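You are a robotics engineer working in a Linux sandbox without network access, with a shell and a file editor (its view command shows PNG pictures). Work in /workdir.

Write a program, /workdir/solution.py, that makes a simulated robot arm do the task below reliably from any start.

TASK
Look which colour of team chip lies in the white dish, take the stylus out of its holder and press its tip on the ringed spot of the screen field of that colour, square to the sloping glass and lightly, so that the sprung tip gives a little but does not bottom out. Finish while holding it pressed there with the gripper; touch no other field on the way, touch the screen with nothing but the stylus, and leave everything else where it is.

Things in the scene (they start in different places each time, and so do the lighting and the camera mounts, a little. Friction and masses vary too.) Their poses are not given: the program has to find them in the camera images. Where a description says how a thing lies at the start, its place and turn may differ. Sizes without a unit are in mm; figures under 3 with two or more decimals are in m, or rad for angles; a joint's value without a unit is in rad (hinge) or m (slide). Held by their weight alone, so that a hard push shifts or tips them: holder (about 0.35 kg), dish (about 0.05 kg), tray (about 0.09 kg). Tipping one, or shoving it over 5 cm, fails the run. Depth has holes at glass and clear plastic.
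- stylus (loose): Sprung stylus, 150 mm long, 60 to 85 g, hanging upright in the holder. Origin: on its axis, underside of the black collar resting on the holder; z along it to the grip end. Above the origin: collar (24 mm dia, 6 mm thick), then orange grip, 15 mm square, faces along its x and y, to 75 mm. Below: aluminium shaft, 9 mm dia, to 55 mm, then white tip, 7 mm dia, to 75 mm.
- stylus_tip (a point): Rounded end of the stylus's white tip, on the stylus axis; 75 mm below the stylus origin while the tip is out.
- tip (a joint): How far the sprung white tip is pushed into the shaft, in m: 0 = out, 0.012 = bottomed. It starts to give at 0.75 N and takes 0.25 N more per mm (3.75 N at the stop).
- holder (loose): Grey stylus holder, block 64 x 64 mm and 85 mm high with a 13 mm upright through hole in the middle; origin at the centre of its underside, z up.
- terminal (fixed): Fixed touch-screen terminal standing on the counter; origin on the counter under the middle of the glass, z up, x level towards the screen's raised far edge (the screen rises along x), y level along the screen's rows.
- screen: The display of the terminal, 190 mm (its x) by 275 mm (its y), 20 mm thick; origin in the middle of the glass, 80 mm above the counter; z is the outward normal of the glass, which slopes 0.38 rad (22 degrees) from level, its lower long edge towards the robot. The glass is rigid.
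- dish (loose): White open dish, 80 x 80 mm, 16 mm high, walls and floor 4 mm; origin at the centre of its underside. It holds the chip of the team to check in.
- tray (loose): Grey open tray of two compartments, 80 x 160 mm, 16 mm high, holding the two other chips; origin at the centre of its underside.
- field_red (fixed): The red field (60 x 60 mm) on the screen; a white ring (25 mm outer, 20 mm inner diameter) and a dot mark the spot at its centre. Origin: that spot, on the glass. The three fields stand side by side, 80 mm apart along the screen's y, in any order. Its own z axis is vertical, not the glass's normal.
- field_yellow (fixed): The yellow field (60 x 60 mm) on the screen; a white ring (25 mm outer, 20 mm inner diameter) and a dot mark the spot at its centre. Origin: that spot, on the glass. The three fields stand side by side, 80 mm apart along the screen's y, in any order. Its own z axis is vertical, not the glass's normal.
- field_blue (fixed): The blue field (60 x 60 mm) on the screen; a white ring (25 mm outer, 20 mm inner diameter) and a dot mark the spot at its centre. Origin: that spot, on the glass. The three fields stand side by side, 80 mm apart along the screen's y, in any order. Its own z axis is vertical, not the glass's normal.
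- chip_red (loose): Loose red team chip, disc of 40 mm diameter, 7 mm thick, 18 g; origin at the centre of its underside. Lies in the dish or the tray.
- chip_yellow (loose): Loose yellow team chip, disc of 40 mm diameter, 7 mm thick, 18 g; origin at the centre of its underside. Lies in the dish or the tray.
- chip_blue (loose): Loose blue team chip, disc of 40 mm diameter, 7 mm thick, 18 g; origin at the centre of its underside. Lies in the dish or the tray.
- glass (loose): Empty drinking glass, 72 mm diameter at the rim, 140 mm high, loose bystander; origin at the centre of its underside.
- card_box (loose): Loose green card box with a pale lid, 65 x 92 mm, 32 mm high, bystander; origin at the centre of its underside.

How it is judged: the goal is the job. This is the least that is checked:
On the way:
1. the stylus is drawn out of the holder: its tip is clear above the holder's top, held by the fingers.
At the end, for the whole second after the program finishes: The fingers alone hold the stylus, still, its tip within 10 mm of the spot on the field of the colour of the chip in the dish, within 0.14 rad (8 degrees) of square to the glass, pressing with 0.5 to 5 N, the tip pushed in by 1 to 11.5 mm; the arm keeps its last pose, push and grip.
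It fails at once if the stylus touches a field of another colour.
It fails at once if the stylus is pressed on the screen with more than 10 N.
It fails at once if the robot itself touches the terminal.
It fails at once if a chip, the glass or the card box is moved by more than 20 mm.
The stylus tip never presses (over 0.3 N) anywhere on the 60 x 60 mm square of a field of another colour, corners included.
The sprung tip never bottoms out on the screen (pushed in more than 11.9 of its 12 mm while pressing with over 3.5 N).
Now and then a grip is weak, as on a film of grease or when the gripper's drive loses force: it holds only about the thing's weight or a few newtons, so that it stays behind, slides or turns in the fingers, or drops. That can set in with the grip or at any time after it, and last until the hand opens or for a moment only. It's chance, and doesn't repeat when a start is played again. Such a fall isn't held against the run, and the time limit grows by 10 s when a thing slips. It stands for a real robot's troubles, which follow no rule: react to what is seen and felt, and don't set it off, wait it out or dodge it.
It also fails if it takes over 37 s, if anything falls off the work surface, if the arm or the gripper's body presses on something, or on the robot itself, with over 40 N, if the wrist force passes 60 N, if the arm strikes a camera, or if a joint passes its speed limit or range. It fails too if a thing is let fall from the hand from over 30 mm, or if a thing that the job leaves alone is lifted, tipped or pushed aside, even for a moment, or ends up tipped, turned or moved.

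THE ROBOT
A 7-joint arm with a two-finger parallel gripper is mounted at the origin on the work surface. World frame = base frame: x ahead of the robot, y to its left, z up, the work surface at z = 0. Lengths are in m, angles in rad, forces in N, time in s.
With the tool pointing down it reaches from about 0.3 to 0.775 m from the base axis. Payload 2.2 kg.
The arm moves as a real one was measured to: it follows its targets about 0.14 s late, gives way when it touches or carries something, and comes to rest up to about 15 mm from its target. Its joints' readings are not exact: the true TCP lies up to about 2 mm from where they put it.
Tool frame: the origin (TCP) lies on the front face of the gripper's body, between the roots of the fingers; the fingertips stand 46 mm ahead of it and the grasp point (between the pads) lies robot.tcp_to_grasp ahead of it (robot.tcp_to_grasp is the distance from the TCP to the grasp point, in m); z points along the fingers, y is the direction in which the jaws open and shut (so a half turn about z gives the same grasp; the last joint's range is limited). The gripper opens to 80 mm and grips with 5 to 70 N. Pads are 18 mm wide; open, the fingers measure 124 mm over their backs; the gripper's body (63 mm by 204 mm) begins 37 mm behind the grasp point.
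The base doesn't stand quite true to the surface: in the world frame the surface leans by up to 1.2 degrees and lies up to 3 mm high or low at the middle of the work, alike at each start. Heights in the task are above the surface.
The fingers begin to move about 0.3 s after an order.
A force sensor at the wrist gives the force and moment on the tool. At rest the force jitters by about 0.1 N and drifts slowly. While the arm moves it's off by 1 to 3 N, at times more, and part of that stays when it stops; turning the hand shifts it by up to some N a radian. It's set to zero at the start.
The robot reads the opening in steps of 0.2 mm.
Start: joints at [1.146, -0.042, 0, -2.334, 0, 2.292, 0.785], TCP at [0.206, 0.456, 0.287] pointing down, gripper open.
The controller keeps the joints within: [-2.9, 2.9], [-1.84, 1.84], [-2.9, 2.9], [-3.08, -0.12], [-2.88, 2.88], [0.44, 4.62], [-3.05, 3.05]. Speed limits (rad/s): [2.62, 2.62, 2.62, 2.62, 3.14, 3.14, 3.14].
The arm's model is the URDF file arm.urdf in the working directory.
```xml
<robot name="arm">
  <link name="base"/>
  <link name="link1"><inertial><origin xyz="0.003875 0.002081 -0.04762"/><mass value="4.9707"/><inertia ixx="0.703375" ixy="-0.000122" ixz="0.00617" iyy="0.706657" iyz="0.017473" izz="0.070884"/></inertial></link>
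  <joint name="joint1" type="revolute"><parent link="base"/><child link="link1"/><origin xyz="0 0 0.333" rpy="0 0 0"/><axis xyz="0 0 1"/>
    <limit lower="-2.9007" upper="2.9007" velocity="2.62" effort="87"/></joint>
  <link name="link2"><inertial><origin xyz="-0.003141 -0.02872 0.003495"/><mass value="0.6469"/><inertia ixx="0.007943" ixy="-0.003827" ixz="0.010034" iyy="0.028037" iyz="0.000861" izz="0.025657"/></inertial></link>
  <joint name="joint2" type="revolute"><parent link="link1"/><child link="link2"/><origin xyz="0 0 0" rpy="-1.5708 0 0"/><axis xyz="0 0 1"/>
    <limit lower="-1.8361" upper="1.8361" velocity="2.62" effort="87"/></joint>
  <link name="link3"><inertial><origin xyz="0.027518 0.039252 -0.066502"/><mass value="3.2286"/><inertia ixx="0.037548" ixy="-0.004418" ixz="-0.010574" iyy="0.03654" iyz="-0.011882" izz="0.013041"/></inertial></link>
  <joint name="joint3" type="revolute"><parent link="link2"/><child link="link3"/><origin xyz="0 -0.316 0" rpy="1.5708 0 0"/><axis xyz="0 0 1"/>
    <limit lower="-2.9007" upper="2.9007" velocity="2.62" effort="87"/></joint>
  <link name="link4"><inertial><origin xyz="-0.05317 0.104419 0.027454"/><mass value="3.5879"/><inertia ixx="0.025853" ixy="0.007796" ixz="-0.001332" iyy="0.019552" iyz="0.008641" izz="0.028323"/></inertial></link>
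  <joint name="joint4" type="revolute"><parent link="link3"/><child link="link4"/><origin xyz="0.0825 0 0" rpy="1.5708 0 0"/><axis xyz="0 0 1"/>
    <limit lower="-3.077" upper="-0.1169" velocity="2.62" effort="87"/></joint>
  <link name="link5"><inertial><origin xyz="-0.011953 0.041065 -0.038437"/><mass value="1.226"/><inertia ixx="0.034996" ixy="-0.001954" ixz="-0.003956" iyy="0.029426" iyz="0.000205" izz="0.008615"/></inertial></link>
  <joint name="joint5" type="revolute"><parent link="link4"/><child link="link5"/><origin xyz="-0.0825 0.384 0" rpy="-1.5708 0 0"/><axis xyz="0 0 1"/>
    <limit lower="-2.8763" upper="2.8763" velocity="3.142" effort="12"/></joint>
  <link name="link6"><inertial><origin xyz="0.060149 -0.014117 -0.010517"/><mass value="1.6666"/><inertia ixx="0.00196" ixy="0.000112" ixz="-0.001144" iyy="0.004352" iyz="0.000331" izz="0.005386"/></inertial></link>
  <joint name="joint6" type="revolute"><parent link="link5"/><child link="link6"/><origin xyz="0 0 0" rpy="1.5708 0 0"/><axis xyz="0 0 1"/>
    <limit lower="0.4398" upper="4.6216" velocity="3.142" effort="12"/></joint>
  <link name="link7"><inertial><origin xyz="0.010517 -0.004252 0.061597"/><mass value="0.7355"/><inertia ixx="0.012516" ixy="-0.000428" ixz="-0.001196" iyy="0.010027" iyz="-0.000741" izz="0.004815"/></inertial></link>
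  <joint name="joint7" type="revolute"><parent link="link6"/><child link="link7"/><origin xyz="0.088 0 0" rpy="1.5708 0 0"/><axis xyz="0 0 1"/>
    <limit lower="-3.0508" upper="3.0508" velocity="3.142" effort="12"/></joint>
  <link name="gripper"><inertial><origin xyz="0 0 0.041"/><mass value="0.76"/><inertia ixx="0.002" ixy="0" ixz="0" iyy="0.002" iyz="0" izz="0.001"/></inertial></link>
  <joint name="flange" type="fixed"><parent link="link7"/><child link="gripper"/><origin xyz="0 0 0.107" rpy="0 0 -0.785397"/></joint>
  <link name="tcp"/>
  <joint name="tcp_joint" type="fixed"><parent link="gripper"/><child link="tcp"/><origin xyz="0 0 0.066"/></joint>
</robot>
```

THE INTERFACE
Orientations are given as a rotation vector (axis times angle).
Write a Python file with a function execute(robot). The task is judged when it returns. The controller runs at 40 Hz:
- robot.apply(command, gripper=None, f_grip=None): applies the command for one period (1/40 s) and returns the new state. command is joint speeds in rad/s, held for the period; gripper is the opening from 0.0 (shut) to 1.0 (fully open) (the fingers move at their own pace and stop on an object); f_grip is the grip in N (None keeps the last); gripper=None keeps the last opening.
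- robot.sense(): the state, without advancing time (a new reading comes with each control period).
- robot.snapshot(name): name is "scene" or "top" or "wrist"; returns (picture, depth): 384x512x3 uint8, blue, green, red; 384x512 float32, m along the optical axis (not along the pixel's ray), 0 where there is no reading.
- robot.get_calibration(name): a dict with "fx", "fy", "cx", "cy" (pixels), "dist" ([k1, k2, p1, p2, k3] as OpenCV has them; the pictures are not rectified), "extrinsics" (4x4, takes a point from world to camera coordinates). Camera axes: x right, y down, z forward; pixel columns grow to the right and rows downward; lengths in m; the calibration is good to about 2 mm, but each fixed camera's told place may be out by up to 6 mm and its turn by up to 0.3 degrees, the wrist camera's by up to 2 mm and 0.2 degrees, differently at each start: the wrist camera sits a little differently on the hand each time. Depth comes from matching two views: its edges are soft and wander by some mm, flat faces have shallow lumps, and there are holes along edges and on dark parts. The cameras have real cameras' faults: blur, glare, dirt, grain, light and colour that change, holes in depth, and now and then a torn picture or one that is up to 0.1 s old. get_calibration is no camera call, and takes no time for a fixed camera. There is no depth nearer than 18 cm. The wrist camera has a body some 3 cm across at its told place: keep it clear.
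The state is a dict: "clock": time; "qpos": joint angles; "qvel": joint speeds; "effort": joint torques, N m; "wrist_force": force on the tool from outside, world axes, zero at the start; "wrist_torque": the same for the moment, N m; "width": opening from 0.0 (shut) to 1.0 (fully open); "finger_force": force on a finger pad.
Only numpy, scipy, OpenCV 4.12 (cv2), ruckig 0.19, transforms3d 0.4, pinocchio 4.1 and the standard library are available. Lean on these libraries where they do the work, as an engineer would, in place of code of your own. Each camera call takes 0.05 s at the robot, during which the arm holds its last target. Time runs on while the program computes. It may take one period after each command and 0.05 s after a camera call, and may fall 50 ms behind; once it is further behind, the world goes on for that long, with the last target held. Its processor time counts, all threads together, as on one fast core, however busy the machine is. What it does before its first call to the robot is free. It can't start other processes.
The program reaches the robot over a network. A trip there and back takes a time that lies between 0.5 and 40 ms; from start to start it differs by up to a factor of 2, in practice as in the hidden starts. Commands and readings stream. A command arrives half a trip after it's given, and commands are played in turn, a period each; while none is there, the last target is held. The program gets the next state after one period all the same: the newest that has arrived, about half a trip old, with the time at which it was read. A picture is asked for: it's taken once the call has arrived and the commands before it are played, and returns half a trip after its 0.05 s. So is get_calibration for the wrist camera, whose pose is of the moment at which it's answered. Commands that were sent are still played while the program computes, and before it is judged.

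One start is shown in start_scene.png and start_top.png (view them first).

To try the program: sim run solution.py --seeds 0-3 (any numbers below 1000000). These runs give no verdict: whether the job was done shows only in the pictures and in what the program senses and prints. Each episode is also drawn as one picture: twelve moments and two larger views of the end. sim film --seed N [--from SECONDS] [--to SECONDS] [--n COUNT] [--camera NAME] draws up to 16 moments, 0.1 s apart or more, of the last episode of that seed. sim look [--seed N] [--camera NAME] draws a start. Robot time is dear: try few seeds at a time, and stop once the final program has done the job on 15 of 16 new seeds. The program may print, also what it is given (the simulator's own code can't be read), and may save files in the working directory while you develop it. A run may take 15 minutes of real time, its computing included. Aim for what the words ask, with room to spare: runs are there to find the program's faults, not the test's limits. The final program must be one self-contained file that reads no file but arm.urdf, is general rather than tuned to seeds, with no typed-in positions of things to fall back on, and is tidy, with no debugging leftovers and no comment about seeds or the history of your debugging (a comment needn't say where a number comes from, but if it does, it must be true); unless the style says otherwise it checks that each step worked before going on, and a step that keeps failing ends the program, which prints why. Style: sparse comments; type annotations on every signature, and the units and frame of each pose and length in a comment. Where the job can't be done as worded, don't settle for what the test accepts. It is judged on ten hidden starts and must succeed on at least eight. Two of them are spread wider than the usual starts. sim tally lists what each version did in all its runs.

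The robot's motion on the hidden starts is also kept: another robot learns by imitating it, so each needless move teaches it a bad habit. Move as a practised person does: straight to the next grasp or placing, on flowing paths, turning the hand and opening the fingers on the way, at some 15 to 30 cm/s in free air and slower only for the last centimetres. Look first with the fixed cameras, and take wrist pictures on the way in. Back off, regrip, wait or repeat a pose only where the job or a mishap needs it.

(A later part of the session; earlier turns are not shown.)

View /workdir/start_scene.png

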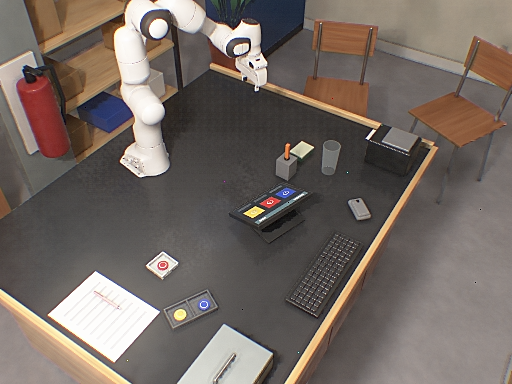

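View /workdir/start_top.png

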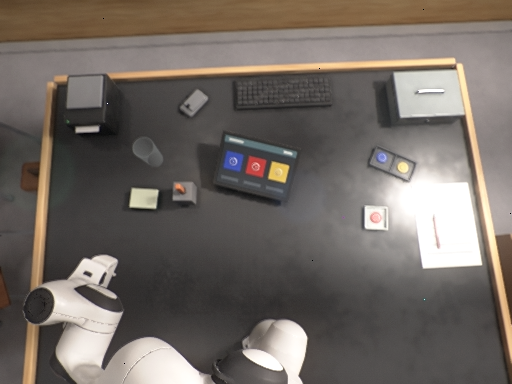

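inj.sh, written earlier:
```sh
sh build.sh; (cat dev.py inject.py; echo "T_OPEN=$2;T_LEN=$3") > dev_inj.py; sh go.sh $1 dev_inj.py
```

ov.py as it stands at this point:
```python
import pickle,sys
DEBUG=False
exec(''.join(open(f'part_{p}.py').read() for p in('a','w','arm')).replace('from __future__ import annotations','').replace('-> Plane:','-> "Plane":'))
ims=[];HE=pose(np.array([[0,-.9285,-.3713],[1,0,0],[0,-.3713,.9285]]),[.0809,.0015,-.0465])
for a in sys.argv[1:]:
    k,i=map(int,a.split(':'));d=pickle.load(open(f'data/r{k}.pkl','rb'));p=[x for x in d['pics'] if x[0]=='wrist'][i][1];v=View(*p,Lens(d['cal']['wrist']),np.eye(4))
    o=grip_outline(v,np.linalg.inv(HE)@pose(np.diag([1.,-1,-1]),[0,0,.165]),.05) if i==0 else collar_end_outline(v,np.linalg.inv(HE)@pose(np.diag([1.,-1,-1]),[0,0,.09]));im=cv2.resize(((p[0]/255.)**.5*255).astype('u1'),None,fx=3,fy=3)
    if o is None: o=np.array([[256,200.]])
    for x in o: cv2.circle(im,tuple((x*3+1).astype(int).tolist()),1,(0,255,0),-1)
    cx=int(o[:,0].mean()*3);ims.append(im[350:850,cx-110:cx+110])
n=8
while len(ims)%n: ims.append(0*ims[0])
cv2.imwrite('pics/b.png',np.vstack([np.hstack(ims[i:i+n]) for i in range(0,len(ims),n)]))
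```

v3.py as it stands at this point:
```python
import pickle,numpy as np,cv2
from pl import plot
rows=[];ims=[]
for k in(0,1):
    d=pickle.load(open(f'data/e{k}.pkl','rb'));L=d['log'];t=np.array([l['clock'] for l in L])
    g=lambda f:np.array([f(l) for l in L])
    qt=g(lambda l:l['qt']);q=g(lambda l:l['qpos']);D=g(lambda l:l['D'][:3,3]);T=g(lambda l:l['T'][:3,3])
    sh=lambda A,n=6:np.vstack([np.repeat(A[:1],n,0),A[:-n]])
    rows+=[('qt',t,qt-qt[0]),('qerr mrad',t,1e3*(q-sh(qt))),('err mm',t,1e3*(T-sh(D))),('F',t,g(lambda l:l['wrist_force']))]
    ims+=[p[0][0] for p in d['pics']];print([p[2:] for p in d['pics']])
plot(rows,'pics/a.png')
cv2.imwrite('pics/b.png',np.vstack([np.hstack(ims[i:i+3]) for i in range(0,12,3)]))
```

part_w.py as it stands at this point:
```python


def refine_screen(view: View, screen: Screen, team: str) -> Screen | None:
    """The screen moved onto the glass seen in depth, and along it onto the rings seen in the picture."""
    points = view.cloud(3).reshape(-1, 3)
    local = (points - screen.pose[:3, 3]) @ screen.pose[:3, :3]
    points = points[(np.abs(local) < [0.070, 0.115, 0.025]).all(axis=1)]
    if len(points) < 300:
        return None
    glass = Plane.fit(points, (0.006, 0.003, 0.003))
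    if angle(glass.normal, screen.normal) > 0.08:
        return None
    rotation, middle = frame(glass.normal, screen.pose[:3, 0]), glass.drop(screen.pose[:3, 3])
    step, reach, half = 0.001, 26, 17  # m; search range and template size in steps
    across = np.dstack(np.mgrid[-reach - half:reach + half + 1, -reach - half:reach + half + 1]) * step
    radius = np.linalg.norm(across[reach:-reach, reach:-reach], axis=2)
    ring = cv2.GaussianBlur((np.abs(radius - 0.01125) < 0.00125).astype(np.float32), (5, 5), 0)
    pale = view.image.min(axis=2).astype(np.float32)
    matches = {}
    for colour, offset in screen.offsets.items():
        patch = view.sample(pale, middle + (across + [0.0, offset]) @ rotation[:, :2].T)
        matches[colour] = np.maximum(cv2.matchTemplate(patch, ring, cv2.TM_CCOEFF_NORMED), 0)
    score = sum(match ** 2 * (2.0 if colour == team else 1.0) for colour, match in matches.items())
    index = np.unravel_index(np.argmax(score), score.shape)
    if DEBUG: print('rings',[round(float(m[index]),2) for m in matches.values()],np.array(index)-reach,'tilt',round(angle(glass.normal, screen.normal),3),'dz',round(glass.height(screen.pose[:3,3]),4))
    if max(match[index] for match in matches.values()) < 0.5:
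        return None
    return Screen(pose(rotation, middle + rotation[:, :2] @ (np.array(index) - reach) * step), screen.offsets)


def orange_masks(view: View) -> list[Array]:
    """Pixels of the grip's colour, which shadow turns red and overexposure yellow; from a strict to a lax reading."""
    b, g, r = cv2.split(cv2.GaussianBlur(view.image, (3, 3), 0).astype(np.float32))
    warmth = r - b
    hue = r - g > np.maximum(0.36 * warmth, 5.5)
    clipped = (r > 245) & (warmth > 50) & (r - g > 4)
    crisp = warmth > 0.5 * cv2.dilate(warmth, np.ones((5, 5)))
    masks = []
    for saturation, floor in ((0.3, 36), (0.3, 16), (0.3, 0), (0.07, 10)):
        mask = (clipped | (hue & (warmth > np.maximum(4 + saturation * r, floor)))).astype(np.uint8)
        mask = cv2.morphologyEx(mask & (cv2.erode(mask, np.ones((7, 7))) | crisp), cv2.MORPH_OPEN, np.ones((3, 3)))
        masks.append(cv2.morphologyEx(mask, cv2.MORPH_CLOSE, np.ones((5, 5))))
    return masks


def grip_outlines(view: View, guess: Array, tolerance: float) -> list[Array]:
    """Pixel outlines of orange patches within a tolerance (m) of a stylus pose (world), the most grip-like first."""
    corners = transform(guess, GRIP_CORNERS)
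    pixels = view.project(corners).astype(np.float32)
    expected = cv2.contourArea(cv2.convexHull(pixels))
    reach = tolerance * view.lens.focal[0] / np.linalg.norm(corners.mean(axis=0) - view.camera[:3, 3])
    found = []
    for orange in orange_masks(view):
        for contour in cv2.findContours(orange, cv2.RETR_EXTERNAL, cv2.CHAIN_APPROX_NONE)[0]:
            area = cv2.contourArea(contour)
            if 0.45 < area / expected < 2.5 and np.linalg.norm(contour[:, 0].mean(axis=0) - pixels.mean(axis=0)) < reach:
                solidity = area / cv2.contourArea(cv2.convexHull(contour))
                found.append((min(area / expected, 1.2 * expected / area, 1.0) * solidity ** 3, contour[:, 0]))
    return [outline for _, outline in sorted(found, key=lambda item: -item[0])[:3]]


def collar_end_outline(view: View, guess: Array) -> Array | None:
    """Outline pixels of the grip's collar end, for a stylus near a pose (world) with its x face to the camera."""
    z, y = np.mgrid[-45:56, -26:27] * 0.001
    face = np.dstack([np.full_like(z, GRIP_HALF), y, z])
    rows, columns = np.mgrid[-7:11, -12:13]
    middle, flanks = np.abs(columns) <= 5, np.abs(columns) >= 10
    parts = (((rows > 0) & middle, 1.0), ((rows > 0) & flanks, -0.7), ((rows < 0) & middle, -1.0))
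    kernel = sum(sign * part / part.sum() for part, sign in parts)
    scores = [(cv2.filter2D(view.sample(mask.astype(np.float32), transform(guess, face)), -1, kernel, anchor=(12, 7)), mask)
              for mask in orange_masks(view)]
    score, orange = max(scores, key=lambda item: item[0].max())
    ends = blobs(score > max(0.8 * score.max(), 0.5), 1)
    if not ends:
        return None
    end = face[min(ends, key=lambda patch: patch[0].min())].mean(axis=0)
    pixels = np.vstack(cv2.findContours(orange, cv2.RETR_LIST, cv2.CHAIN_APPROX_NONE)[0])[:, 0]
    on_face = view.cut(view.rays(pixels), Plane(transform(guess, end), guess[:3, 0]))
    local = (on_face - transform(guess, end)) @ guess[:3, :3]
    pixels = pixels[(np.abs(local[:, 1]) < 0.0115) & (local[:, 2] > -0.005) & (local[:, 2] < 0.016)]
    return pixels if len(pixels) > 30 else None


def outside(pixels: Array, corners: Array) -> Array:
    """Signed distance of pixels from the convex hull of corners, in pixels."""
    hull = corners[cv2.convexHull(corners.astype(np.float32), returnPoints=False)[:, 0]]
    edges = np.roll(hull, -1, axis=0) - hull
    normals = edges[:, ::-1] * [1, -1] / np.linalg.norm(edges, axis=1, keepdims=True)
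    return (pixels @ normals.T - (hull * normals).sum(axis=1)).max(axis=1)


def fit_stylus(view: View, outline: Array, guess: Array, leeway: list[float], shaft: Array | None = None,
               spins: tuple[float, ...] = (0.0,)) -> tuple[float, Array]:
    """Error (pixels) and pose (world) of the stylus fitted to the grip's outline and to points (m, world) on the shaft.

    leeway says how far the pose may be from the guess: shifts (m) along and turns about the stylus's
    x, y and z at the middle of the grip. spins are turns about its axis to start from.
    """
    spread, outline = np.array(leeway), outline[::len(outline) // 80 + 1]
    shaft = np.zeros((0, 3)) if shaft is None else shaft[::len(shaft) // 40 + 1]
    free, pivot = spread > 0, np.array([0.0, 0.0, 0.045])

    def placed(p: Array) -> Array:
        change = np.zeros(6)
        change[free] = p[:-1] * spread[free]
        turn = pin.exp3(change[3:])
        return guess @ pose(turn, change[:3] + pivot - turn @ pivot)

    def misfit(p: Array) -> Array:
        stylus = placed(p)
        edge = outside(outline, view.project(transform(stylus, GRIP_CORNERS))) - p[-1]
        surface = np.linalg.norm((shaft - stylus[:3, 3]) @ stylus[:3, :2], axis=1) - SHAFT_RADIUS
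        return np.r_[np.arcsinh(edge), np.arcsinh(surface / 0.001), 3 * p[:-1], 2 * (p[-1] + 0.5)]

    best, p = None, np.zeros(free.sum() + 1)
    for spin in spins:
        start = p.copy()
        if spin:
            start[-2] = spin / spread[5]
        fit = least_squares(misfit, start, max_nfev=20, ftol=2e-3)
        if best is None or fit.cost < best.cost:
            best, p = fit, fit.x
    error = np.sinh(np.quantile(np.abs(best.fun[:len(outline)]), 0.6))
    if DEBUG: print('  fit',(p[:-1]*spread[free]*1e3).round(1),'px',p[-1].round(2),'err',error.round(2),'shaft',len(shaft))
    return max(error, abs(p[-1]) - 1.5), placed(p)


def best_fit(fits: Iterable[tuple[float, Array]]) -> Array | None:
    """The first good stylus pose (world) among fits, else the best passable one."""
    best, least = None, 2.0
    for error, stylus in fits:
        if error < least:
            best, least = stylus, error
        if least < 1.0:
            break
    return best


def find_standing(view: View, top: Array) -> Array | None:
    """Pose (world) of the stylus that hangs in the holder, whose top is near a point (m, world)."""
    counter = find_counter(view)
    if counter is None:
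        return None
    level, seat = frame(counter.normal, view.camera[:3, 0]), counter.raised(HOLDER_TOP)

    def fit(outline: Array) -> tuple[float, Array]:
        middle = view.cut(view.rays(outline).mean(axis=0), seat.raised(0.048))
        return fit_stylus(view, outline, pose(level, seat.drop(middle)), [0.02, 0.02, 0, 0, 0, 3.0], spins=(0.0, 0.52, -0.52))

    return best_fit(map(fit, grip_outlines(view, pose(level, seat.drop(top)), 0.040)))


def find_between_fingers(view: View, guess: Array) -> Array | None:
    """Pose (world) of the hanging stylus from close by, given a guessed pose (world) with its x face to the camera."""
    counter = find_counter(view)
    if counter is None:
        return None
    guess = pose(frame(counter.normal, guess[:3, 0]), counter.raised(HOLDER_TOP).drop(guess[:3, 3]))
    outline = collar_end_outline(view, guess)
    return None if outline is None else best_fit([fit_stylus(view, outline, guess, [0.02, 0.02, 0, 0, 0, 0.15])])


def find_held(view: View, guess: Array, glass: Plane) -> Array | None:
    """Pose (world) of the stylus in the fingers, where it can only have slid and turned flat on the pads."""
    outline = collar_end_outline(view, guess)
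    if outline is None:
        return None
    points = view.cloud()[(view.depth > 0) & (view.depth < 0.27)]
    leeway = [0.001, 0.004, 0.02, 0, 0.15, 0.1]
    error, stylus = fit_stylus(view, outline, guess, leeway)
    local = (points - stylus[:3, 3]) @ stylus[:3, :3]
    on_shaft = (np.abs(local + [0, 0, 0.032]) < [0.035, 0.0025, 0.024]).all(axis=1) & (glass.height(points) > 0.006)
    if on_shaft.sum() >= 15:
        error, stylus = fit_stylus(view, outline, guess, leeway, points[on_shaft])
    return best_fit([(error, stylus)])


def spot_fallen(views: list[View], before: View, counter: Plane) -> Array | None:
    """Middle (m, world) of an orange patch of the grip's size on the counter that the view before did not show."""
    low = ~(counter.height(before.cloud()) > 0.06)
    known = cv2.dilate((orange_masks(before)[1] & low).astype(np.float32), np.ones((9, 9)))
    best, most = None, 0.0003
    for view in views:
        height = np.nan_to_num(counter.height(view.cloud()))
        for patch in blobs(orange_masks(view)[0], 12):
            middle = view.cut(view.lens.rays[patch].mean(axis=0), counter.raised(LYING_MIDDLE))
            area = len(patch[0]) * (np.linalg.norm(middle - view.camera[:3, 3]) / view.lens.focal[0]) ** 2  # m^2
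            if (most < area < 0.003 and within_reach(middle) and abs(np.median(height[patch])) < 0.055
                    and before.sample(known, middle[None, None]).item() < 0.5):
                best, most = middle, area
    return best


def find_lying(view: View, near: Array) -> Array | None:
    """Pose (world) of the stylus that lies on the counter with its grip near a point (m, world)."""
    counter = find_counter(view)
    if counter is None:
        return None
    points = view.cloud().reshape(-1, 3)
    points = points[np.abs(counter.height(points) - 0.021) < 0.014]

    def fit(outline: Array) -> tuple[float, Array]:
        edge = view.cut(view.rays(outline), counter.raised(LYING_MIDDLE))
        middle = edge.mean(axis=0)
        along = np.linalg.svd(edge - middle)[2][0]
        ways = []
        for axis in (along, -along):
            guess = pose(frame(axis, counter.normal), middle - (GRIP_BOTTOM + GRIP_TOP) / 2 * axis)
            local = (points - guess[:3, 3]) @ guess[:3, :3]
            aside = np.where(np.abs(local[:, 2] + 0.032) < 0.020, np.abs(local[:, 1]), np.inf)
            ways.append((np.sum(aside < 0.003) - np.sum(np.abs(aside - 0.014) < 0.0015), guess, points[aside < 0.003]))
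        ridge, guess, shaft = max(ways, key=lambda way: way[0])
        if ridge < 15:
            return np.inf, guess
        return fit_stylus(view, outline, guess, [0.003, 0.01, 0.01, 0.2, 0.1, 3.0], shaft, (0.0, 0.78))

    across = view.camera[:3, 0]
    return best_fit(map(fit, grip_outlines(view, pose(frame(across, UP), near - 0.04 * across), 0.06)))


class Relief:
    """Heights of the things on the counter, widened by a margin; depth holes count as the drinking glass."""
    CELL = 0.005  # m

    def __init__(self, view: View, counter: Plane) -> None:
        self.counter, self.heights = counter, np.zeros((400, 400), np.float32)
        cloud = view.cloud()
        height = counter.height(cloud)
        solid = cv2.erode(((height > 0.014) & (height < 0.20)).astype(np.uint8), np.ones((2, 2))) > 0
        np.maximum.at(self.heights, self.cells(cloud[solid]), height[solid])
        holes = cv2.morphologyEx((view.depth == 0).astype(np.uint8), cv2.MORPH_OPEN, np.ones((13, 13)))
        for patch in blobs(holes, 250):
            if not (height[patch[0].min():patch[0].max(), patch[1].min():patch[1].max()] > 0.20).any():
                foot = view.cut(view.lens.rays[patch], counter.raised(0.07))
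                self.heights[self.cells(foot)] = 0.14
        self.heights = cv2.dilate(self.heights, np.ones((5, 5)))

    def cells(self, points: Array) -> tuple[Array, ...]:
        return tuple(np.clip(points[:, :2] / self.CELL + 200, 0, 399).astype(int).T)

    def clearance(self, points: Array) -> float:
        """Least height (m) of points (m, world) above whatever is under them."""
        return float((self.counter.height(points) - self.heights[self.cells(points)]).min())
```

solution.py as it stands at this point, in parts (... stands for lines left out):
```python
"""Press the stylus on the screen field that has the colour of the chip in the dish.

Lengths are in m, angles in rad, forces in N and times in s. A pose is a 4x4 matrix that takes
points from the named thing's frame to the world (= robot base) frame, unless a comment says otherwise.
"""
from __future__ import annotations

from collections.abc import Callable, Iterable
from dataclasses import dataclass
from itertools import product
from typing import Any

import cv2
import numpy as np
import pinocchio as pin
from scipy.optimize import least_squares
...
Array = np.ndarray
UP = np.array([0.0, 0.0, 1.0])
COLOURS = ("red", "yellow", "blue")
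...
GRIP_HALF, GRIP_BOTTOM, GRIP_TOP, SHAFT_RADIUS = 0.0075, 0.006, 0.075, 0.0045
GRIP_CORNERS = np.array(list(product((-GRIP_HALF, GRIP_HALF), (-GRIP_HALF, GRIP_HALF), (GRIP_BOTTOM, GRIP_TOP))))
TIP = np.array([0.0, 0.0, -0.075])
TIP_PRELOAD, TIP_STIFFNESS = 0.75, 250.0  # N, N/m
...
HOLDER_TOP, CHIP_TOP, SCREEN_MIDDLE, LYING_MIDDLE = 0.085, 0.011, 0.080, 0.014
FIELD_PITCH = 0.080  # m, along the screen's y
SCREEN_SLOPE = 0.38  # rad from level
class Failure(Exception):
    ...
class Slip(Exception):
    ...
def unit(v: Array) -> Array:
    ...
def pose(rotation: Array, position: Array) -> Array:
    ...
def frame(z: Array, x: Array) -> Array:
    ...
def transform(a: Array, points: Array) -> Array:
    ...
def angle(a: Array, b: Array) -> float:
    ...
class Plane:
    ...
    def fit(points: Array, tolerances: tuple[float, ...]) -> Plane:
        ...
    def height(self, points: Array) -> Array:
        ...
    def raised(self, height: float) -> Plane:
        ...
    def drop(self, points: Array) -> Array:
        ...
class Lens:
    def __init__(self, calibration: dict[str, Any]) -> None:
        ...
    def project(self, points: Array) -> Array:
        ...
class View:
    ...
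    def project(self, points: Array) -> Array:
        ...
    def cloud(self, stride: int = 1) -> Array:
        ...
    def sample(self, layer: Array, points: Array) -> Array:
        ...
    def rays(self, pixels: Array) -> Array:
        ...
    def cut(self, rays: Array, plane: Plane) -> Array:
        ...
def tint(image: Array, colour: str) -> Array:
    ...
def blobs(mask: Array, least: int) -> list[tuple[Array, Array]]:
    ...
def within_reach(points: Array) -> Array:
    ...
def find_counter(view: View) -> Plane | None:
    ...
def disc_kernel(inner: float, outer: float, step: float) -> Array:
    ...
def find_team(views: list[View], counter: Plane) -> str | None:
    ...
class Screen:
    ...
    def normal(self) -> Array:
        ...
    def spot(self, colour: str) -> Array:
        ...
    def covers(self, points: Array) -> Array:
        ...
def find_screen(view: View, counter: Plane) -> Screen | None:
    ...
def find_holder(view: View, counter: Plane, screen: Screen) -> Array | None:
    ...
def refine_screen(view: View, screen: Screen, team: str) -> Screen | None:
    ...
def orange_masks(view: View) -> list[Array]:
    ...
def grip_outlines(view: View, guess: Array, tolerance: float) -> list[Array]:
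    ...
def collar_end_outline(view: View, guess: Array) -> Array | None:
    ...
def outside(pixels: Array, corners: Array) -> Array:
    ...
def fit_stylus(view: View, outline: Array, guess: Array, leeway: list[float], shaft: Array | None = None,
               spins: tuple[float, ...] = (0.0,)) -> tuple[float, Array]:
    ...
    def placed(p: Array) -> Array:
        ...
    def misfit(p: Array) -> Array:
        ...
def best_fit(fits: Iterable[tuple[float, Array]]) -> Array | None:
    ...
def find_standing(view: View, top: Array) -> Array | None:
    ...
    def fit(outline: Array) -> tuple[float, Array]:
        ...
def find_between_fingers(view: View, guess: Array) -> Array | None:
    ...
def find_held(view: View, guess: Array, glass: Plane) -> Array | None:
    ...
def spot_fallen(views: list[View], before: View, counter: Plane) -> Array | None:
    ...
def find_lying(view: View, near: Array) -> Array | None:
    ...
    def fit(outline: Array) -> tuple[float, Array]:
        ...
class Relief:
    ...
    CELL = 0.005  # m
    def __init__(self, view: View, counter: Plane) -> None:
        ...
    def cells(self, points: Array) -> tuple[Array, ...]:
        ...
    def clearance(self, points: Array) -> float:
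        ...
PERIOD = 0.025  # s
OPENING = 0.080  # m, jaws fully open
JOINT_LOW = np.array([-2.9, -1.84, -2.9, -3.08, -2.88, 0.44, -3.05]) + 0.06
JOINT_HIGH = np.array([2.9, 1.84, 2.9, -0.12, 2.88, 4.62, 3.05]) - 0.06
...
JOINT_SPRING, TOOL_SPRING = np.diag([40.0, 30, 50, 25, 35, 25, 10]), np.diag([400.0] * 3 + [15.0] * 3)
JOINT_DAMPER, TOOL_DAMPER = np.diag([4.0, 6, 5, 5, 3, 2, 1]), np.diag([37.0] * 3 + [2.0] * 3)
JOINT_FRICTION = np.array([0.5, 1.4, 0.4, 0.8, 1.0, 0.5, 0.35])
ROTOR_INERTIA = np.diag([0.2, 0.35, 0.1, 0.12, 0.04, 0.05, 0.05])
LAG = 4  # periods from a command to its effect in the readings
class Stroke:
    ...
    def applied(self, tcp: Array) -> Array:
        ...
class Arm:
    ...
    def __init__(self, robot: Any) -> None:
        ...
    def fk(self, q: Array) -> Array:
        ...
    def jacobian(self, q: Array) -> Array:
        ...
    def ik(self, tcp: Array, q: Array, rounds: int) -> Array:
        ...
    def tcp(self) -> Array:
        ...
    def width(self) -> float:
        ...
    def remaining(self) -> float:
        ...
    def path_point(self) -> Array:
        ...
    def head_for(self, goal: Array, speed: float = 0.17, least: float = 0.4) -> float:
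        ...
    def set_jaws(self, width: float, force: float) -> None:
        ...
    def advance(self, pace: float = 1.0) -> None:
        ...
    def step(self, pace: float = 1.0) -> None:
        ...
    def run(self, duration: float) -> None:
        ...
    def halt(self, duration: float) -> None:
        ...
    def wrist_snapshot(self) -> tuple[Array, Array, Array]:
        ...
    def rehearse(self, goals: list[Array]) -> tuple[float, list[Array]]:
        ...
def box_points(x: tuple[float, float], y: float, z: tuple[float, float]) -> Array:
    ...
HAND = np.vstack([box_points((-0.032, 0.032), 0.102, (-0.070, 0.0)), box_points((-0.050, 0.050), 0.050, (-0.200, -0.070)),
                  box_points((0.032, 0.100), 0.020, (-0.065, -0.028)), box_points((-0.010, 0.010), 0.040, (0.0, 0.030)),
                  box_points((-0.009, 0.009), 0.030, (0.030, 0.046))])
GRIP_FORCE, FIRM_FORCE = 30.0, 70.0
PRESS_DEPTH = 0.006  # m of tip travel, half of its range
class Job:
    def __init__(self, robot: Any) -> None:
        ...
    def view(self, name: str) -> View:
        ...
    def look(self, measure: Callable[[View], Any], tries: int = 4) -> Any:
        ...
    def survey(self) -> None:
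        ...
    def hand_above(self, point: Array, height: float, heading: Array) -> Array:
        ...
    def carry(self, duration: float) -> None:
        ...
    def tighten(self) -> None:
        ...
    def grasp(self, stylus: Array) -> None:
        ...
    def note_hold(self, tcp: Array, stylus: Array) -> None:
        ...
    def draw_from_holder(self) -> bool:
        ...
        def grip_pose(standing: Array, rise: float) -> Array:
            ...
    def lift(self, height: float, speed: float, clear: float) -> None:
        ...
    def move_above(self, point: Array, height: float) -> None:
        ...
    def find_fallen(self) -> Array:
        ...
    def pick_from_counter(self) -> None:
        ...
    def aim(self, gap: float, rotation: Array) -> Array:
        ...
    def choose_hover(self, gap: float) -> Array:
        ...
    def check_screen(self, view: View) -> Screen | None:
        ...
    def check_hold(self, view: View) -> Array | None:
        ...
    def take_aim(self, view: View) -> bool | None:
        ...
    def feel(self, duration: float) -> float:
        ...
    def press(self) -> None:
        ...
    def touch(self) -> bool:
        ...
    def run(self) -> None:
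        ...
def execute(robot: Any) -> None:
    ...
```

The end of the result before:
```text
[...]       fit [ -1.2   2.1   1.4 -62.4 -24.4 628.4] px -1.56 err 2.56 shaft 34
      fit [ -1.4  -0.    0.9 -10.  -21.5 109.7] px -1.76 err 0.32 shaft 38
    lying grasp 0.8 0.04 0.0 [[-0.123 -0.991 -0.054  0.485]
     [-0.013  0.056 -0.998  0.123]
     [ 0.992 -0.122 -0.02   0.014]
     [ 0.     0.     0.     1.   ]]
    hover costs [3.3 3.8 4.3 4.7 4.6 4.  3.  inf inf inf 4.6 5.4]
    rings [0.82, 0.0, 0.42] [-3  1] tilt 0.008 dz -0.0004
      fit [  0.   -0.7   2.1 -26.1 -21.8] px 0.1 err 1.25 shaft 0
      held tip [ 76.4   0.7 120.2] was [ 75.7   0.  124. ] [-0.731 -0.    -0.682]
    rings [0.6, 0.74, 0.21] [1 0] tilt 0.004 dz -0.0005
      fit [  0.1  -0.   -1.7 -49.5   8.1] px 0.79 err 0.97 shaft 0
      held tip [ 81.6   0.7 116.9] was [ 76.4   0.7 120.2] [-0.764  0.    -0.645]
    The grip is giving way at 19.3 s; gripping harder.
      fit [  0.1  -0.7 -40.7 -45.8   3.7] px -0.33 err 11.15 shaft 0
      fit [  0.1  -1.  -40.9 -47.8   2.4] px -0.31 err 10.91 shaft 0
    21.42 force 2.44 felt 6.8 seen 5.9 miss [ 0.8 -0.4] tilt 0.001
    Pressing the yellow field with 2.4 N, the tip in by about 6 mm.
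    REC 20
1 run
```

```bash
cd /workdir; python3 - <<'E'
import pickle,cv2,numpy as np
DEBUG=False
exec(''.join(open(f'part_{p}.py').read() for p in('a','w','arm')).replace('from __future__ import annotations','').replace('-> Plane:','-> "Plane":'))
d=pickle.load(open(f'data/r20.pkl','rb'));P=d['pics'];R=[np.hstack([((P[i][1][0]/255)**.6*255).astype('u1') for i in (-4,-3,-1)])]
d=pickle.load(open(f'data/r7.pkl','rb'));p=d['pics'][3][1];v=View(*p,Lens(d['cal']['wrist']),np.eye(4));print(p[0][222:260:2,256].tolist())
R.append(cv2.resize(np.hstack([p[0][200:300,206:306]]+[cv2.cvtColor(m[200:300,206:306]*255,cv2.COLOR_GRAY2BGR) for m in orange_masks(v)]),(1536,307)))
cv2.imwrite('pics/b.png',np.vstack(R))
E
ls -t pics | head -3
```

View /workdir/pics/b.png

```text
[[55, 59, 69], [47, 51, 60], [42, 54, 91], [41, 69, 143], [47, 80, 163], [58, 90, 176], [66, 97, 184], [71, 101, 188], [72, 103, 188], [72, 102, 187], [71, 101, 186], [71, 101, 186], [72, 101, 184], [71, 99, 180], [70, 98, 177], [70, 97, 176], [69, 95, 174], [67, 93, 173], [62, 90, 171]]
b.png
film_43_31.png
film_42_31.png
```

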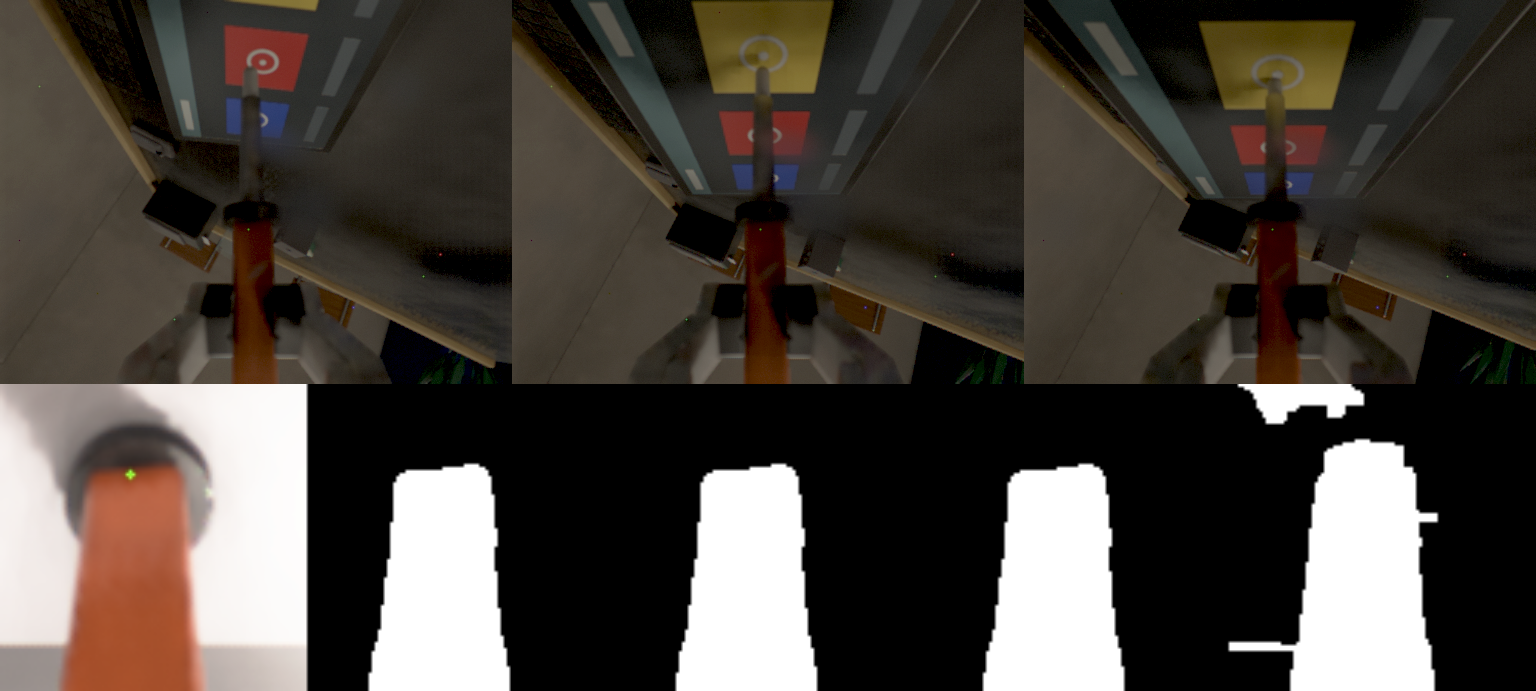

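```bash
cd /workdir; python3 - <<'E'
w=open('part_w.py').read()
i,j=w.index("    scores = [(cv2.filter2D"),w.index("    pixels = np.vstack(cv2.findContours(orange")
w=w[:i]+'''    seen, most = transform(guess, face), -np.inf
    for mask, doubt in zip(orange_masks(view), (0.0, 0.02, 0.04, 0.2)):
        match = cv2.filter2D(view.sample(mask.astype(np.float32), seen), -1, kernel, anchor=(12, 7))
        score = np.where(match > 0.6, match - doubt - 15 * np.abs(z - GRIP_BOTTOM), -np.inf)
        if score.max() > most:
            most, orange, end = score.max(), mask, face[np.unravel_index(np.argmax(score), z.shape)]
    if most == -np.inf:
        return None
'''+w[j:]
w=w.replace("(np.abs(local[:, 1]) < 0.0115)","(np.abs(local[:, 1]) < 0.0125)")
w=w.replace('''    leeway = [0.001, 0.004, 0.02, 0, 0.15, 0.1]
    error, stylus = fit_stylus(view, outline, guess, leeway)
''','''    error, stylus = fit_stylus(view, outline, guess, [0, 0.004, 0.02, 0, 0, 0.1])
''').replace("guess, leeway, points[on_shaft]","guess, [0.002, 0.004, 0.02, 0, 0.15, 0.1], points[on_shaft]")
open('part_w.py','w').write(w)
E
OMP_NUM_THREADS=1 python3 t3.py 4 5 6 7 8 9 10 11 12 13 14 15 16 17 | paste -sd' ' | sed 's/--- /\n\n/g; s/  */ /g'; sh inj.sh 40-43 1.0 0.3 | grep -v -e 'fit \[' -e rings
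```

```text


4 width 14.75776397515528 fit [ -0.1 0.5 -382. ] px -1.42 err 0.54 shaft 0 0 [0.3779 0.243 0.084 ] 1.014 0.035 fit [ -0.7 0.6 -88.9] px -0.69 err 0.38 shaft 0 1 [0.377 0.2427 0.0843] 0.948 0.024 2 [ -3.9 0.1 164.8] [ -4. 0. 164.8] -0.001 0.0875 0.036 3 [ -3.8 0.1 164.8] [ -4. 0. 164.8] -0.002 0.0056 0.034 4 [ -3.8 0.1 164.9] [ -4. 0. 164.8] -0.002 -0.0126 0.032 

5 width 14.593788819875776 fit [ -0. 0.5 -737.2] px -1.24 err 0.38 shaft 0 0 [0.5217 0.2721 0.0868] 0.494 0.028 fit [-0.7 0.1 -4.6] px -1.67 err 0.14 shaft 0 1 [0.521 0.2718 0.0869] 0.541 0.015 2 [ -6.8 0.3 164.4] [ -7.7 0. 164.5] -0.01 0.0756 0.032 3 [ -7.2 0.3 164.3] [ -7.7 0. 164.5] -0.004 0.0756 0.03 4 [ -7.2 0.3 164.6] [ -7.7 0. 164.5] -0.005 0.0752 0.032 5 [ -7.1 0.3 164.5] [ -7.7 0. 164.5] -0.007 0.0753 0.031 6 [ -6.6 0.1 164.4] [ -7.7 0. 164.5] -0.01 0.0148 0.034 7 [ -7.1 0.1 164.6] [ -7.7 0. 164.5] -0.006 0.0145 0.032 8 [ -7.1 0.1 164.4] [ -7.7 0. 164.5] -0.004 -0.0043 0.033 9 [ -7.4 0.1 164.6] [ -7.7 0. 164.5] -0.003 -0.0045 0.035 

6 width 14.75776397515528 fit [ -0.2 0.8 -258.3] px -1.47 err 0.57 shaft 0 0 [0.4004 0.3893 0.0852] 1.103 0.022 fit [ -0.7 0.4 -55.7] px -0.8 err 0.44 shaft 0 1 [0.3997 0.3889 0.0856] 1.048 0.015 2 [ 1.7 0.2 164. ] [ -0.4 0. 165.6] -0.016 0.0827 0.028 3 [ 1.9 0.2 164.3] [ -0.4 0. 165.6] -0.019 0.0819 0.029 4 [ 1.6 0.1 164.2] [ -0.4 0. 165.6] -0.016 0.0819 0.029 5 [ 1.9 0.2 164.1] [ -0.4 0. 165.6] -0.019 0.0821 0.028 6 [ 1.9 0.2 163.6] [ -0.4 0. 165.6] -0.019 0.0166 0.033 7 [ 1.9 0.1 163.7] [ -0.4 0. 165.6] -0.02 0.0161 0.032 8 [ 1.7 0.1 164. ] [ -0.4 0. 165.6] -0.017 -0.0028 0.035 9 [ 1.7 0.2 164.2] [ -0.4 0. 165.6] -0.017 -0.003 0.035 

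7 width 14.75776397515528 fit [ 0. 1.2 527.1] px -1.08 err 0.82 shaft 0 0 [0.5663 0.2679 0.0886] 0.192 0.035 fit [-0.6 -0.6 83.9] px -0.82 err 0.38 shaft 0 1 [0.567 0.2675 0.0889] 0.3 0.015 2 [ 0.2 0.5 164.1] [ -0.9 0. 165.5] -0.004 0.0705 0.028 3 [ 0. 0.3 164.1] [ -0.9 0. 165.5] -0.003 0.0133 0.034 4 [ 0.3 0.4 164.1] [ -0.9 0. 165.5] -0.005 -0.0029 0.033 5 [ 0.3 0.2 164.2] [ -0.9 0. 165.5] -0.006 -0.0099 0.035 6 [ -0.1 0.5 164.1] [ -0.9 0. 165.5] -0.002 -0.0023 0.035 7 [ 0.5 0.3 164.1] [ -0.9 0. 165.5] -0.007 -0.0087 0.034 8 [ 0.3 0.3 164. ] [ -0.9 0. 165.5] -0.005 -0.003 0.037 

8 width 14.75776397515528 fit [-0.5 1.1 18.8] px -0.49 err 0.59 shaft 0 0 [0.4328 0.1697 0.0872] 1.332 0.023 fit [ -0.7 -0.4 -11.9] px -0.24 err 0.22 shaft 0 1 [0.4332 0.1689 0.087 ] 1.418 0.015 2 [ 0.5 -0.7 165.6] [ 0.2 0. 166.2] -0.003 0.0616 0.035 3 [ 0.9 -0.8 165.2] [ 0.2 0. 166.2] -0.006 0.0135 0.034 4 [ 0.6 -0.9 165.2] [ 0.2 0. 166.2] -0.004 -0.0035 0.037 

9 width 14.75776397515528 fit [ 0.1 1. 233.6] px 0.07 err 0.87 shaft 0 0 [0.4515 0.3012 0.086 ] 0.016 0.034 fit [ -1.4 0.1 -28.8] px 0.21 err 0.37 shaft 0 1 [0.4513 0.2998 0.0859] 1.538 0.015 2 [ 1.5 -1.5 168. ] [ 0. 0. 165.5] -0.01 0.0719 0.033 3 [ 1.7 -1.7 167.9] [ 0. 0. 165.5] -0.013 0.015 0.036 4 [ 1.6 -1.7 167.9] [ 0. 0. 165.5] -0.012 -0.0026 0.038 5 [ 1.5 -1.7 167.8] [ 0. 0. 165.5] -0.011 -0.0025 0.038 

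10 width 14.75776397515528 fit [ 0.2 1.1 236.7] px -0.66 err 0.76 shaft 0 0 [0.4373 0.29 0.0852] 1.536 0.026 fit [-0.5 -0.2 44.3] px -0.62 err 0.32 shaft 0 1 [0.4375 0.2895 0.0853] 1.535 0.014 2 [ 1. 1. 164.7] [ 0.1 0. 166.2] -0.005 0.0765 0.029 3 [ 1. 1.2 165. ] [ 0.1 0. 166.2] -0.007 0.0135 0.033 4 [ 1.2 1.2 164.9] [ 0.1 0. 166.2] -0.009 0.0135 0.033 5 [ 1.1 1.2 165.5] [ 0.1 0. 166.2] -0.009 -0.0058 0.035 

11 width 14.75776397515528 fit [ -0.4 0.6 -201.8] px -0.89 err 0.85 shaft 0 0 [0.3473 0.248 0.0847] 1.08 0.039 fit [ -0.4 1. -62.1] px -0.2 err 0.37 shaft 0 1 [0.3463 0.2481 0.0852] 1.047 0.016 2 [ 2. 0.4 165.4] [ 0.5 0. 165.4] -0.013 0.0704 0.033 3 [ 2.3 0.2 165.2] [ 0.5 0. 165.4] -0.016 0.0138 0.037 4 [ 2.5 0.3 164.6] [ 0.5 0. 165.4] -0.017 -0.0047 0.036 

12 width 14.921739130434784 fit [ -0.8 1. 299.6] px -0.98 err 0.83 shaft 0 0 [0.5403 0.3592 0.0871] 1.516 0.026 fit [ 0.1 1.1 310.8] px -1.02 err 0.44 shaft 0 1 [0.5407 0.3591 0.0871] 1.529 0.028 fit [-2.7 -0.4 35.8] px -1.88 err 0.55 shaft 0 2 [0.5406 0.3563 0.0872] 1.412 0.017 3 [ 2.2 -0.4 164.7] [ -0.2 0. 164.4] -0.02 0.0785 0.032 4 [ 1.9 -0.4 163.7] [ -0.2 0. 164.4] -0.015 0.0147 0.041 5 [ 2.3 -0.2 163.3] [ -0.2 0. 164.4] -0.02 -0.0041 0.038 

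13 width 14.75776397515528 fit [ 0.1 0.3 718.6] px -1.74 err 0.9 shaft 0 0 [0.5311 0.1148 0.088 ] 0.557 0.024 fit [-1.1 -1.3 88.2] px -0.78 err 0.36 shaft 0 1 [0.5327 0.1145 0.088 ] 0.624 0.016 2 [ -1.4 -0.7 170. ] [ -1.6 0. 165. ] -0.001 0.0688 0.031 3 [ -1.2 -0.3 170.9] [ -1.6 0. 165. ] -0.005 0.0126 0.035 4 [ -1.1 -0.9 169.5] [ -1.6 0. 165. ] -0.003 -0.003 0.053 

14 width 14.75776397515528 fit [ -0.3 0.7 -58.1] px -0.48 err 0.57 shaft 0 0 [0.5197 0.3164 0.086 ] 1.278 0.021 fit [-1.2 1.1 -0.2] px -0.51 err 0.19 shaft 0 1 [0.5183 0.3155 0.0863] 1.298 0.016 2 [ 2. 0.9 163.6] [ -0.3 0. 164.7] -0.015 0.0804 0.046 3 [ 2.2 0.9 163.4] [ -0.3 0. 164.7] -0.018 0.0139 0.035 4 [ 2.2 0.9 163.4] [ -0.3 0. 164.7] -0.018 -0.0049 0.036 

15 width 14.75776397515528 fit [ -0. 0.5 -516. ] px -1.37 err 0.43 shaft 0 0 [0.4218 0.3078 0.0849] 0.761 0.026 fit [-0.6 -1.2 -4.6] px -0.76 err 0.17 shaft 0 1 [0.4222 0.3065 0.0851] 0.769 0.015 2 [ 1.9 0. 164.7] [ 0.3 0. 166.1] -0.012 0.076 0.028 3 [ 2.1 0.1 164.8] [ 0.3 0. 166.1] -0.015 0.0138 0.041 4 [ 2.1 0. 165. ] [ 0.3 0. 166.1] -0.015 -0.0046 0.034 

16 width 14.75776397515528 fit [ -0.2 0.8 148.5] px 0.17 err 0.74 shaft 0 0 [0.5346 0.2346 0.0878] 1.445 0.028 fit [ 2.5 0.4 -43.8] px -0.37 err 0.34 shaft 0 1 [0.5346 0.2372 0.0879] 1.382 0.015 2 [ 2.2 0. 164. ] [ 1.2 0. 164.8] -0.007 0.0786 0.027 3 [ 2.4 -0.1 164. ] [ 1.2 0. 164.8] -0.01 0.0137 0.032 4 [ 1.5 -0. 164.5] [ 1.2 0. 164.8] -0.002 -0.0053 0.039 

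17 width 15.249689440993787 fit [ 0.4 0.5 -37.2] px -0.97 err 0.89 shaft 0 0 [0.5825 0.3909 0.0867] 1.339 0.03 fit [ -1.2 -1.2 -98.1] px -1.06 err 0.44 shaft 0 1 [0.5836 0.3896 0.087 ] 1.421 0.017 2 [ 1.4 0.2 164.9] [ -0.3 0. 165.4] -0.012 0.0723 0.03 3 [ 1.6 0.3 165. ] [ -0.3 0. 165.4] -0.015 0.0131 0.033 4 [ -0.1 -0.5 165.3] [ -0.3 0. 165.4] 0.0 -0.0056 0.035
seed 40: ran (9.21 s, 0.32 s of it while the program computed)
  peaks (forces smoothed over 0.04 s; joint_speed as a share of its limit): {'wrist_N': 3.59, 'joint_speed': 0.67}
    The red chip lies in the dish.
    INJECT 4.725
    The grip is giving way at 5.0 s; gripping harder.
    At 5.5 s the stylus slipped out of the fingers; fetching it again.
    Stopped: the fallen stylus lies where the hand cannot get at it.
    REC 22
seed 41: ran (13.29 s, 0.33 s of it while the program computed)
  peaks (forces smoothed over 0.04 s; joint_speed as a share of its limit): {'wrist_N': 2.99, 'joint_speed': 0.54}
    The blue chip lies in the dish.
    INJECT 5.4167
    The grip is giving way at 5.7 s; gripping harder.
    At 6.2 s the stylus slipped out of the fingers; fetching it again.
    Stopped: the fallen stylus lies where the hand cannot get at it.
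    REC 24
seed 42: ran (9.71 s, 0.3 s of it while the program computed)
  peaks (forces smoothed over 0.04 s; joint_speed as a share of its limit): {'wrist_N': 3.49, 'joint_speed': 0.49}
    The red chip lies in the dish.
    INJECT 5.175
    The grip is giving way at 5.5 s; gripping harder.
    At 5.9 s the stylus slipped out of the fingers; fetching it again.
    Stopped: the fallen stylus lies where the hand cannot get at it.
    REC 21
seed 43: ran (9.77 s, 0.13 s of it while the program computed)
  peaks (forces smoothed over 0.04 s; joint_speed as a share of its limit): {'wrist_N': 4.78, 'joint_speed': 0.75}
    The yellow chip lies in the dish.
    The grip is giving way at 4.7 s; gripping harder.
    INJECT 5.5
    At 6.2 s the stylus slipped out of the fingers; fetching it again.
    Stopped: the fallen stylus lies where the hand cannot get at it.
    REC 23
4 run
```

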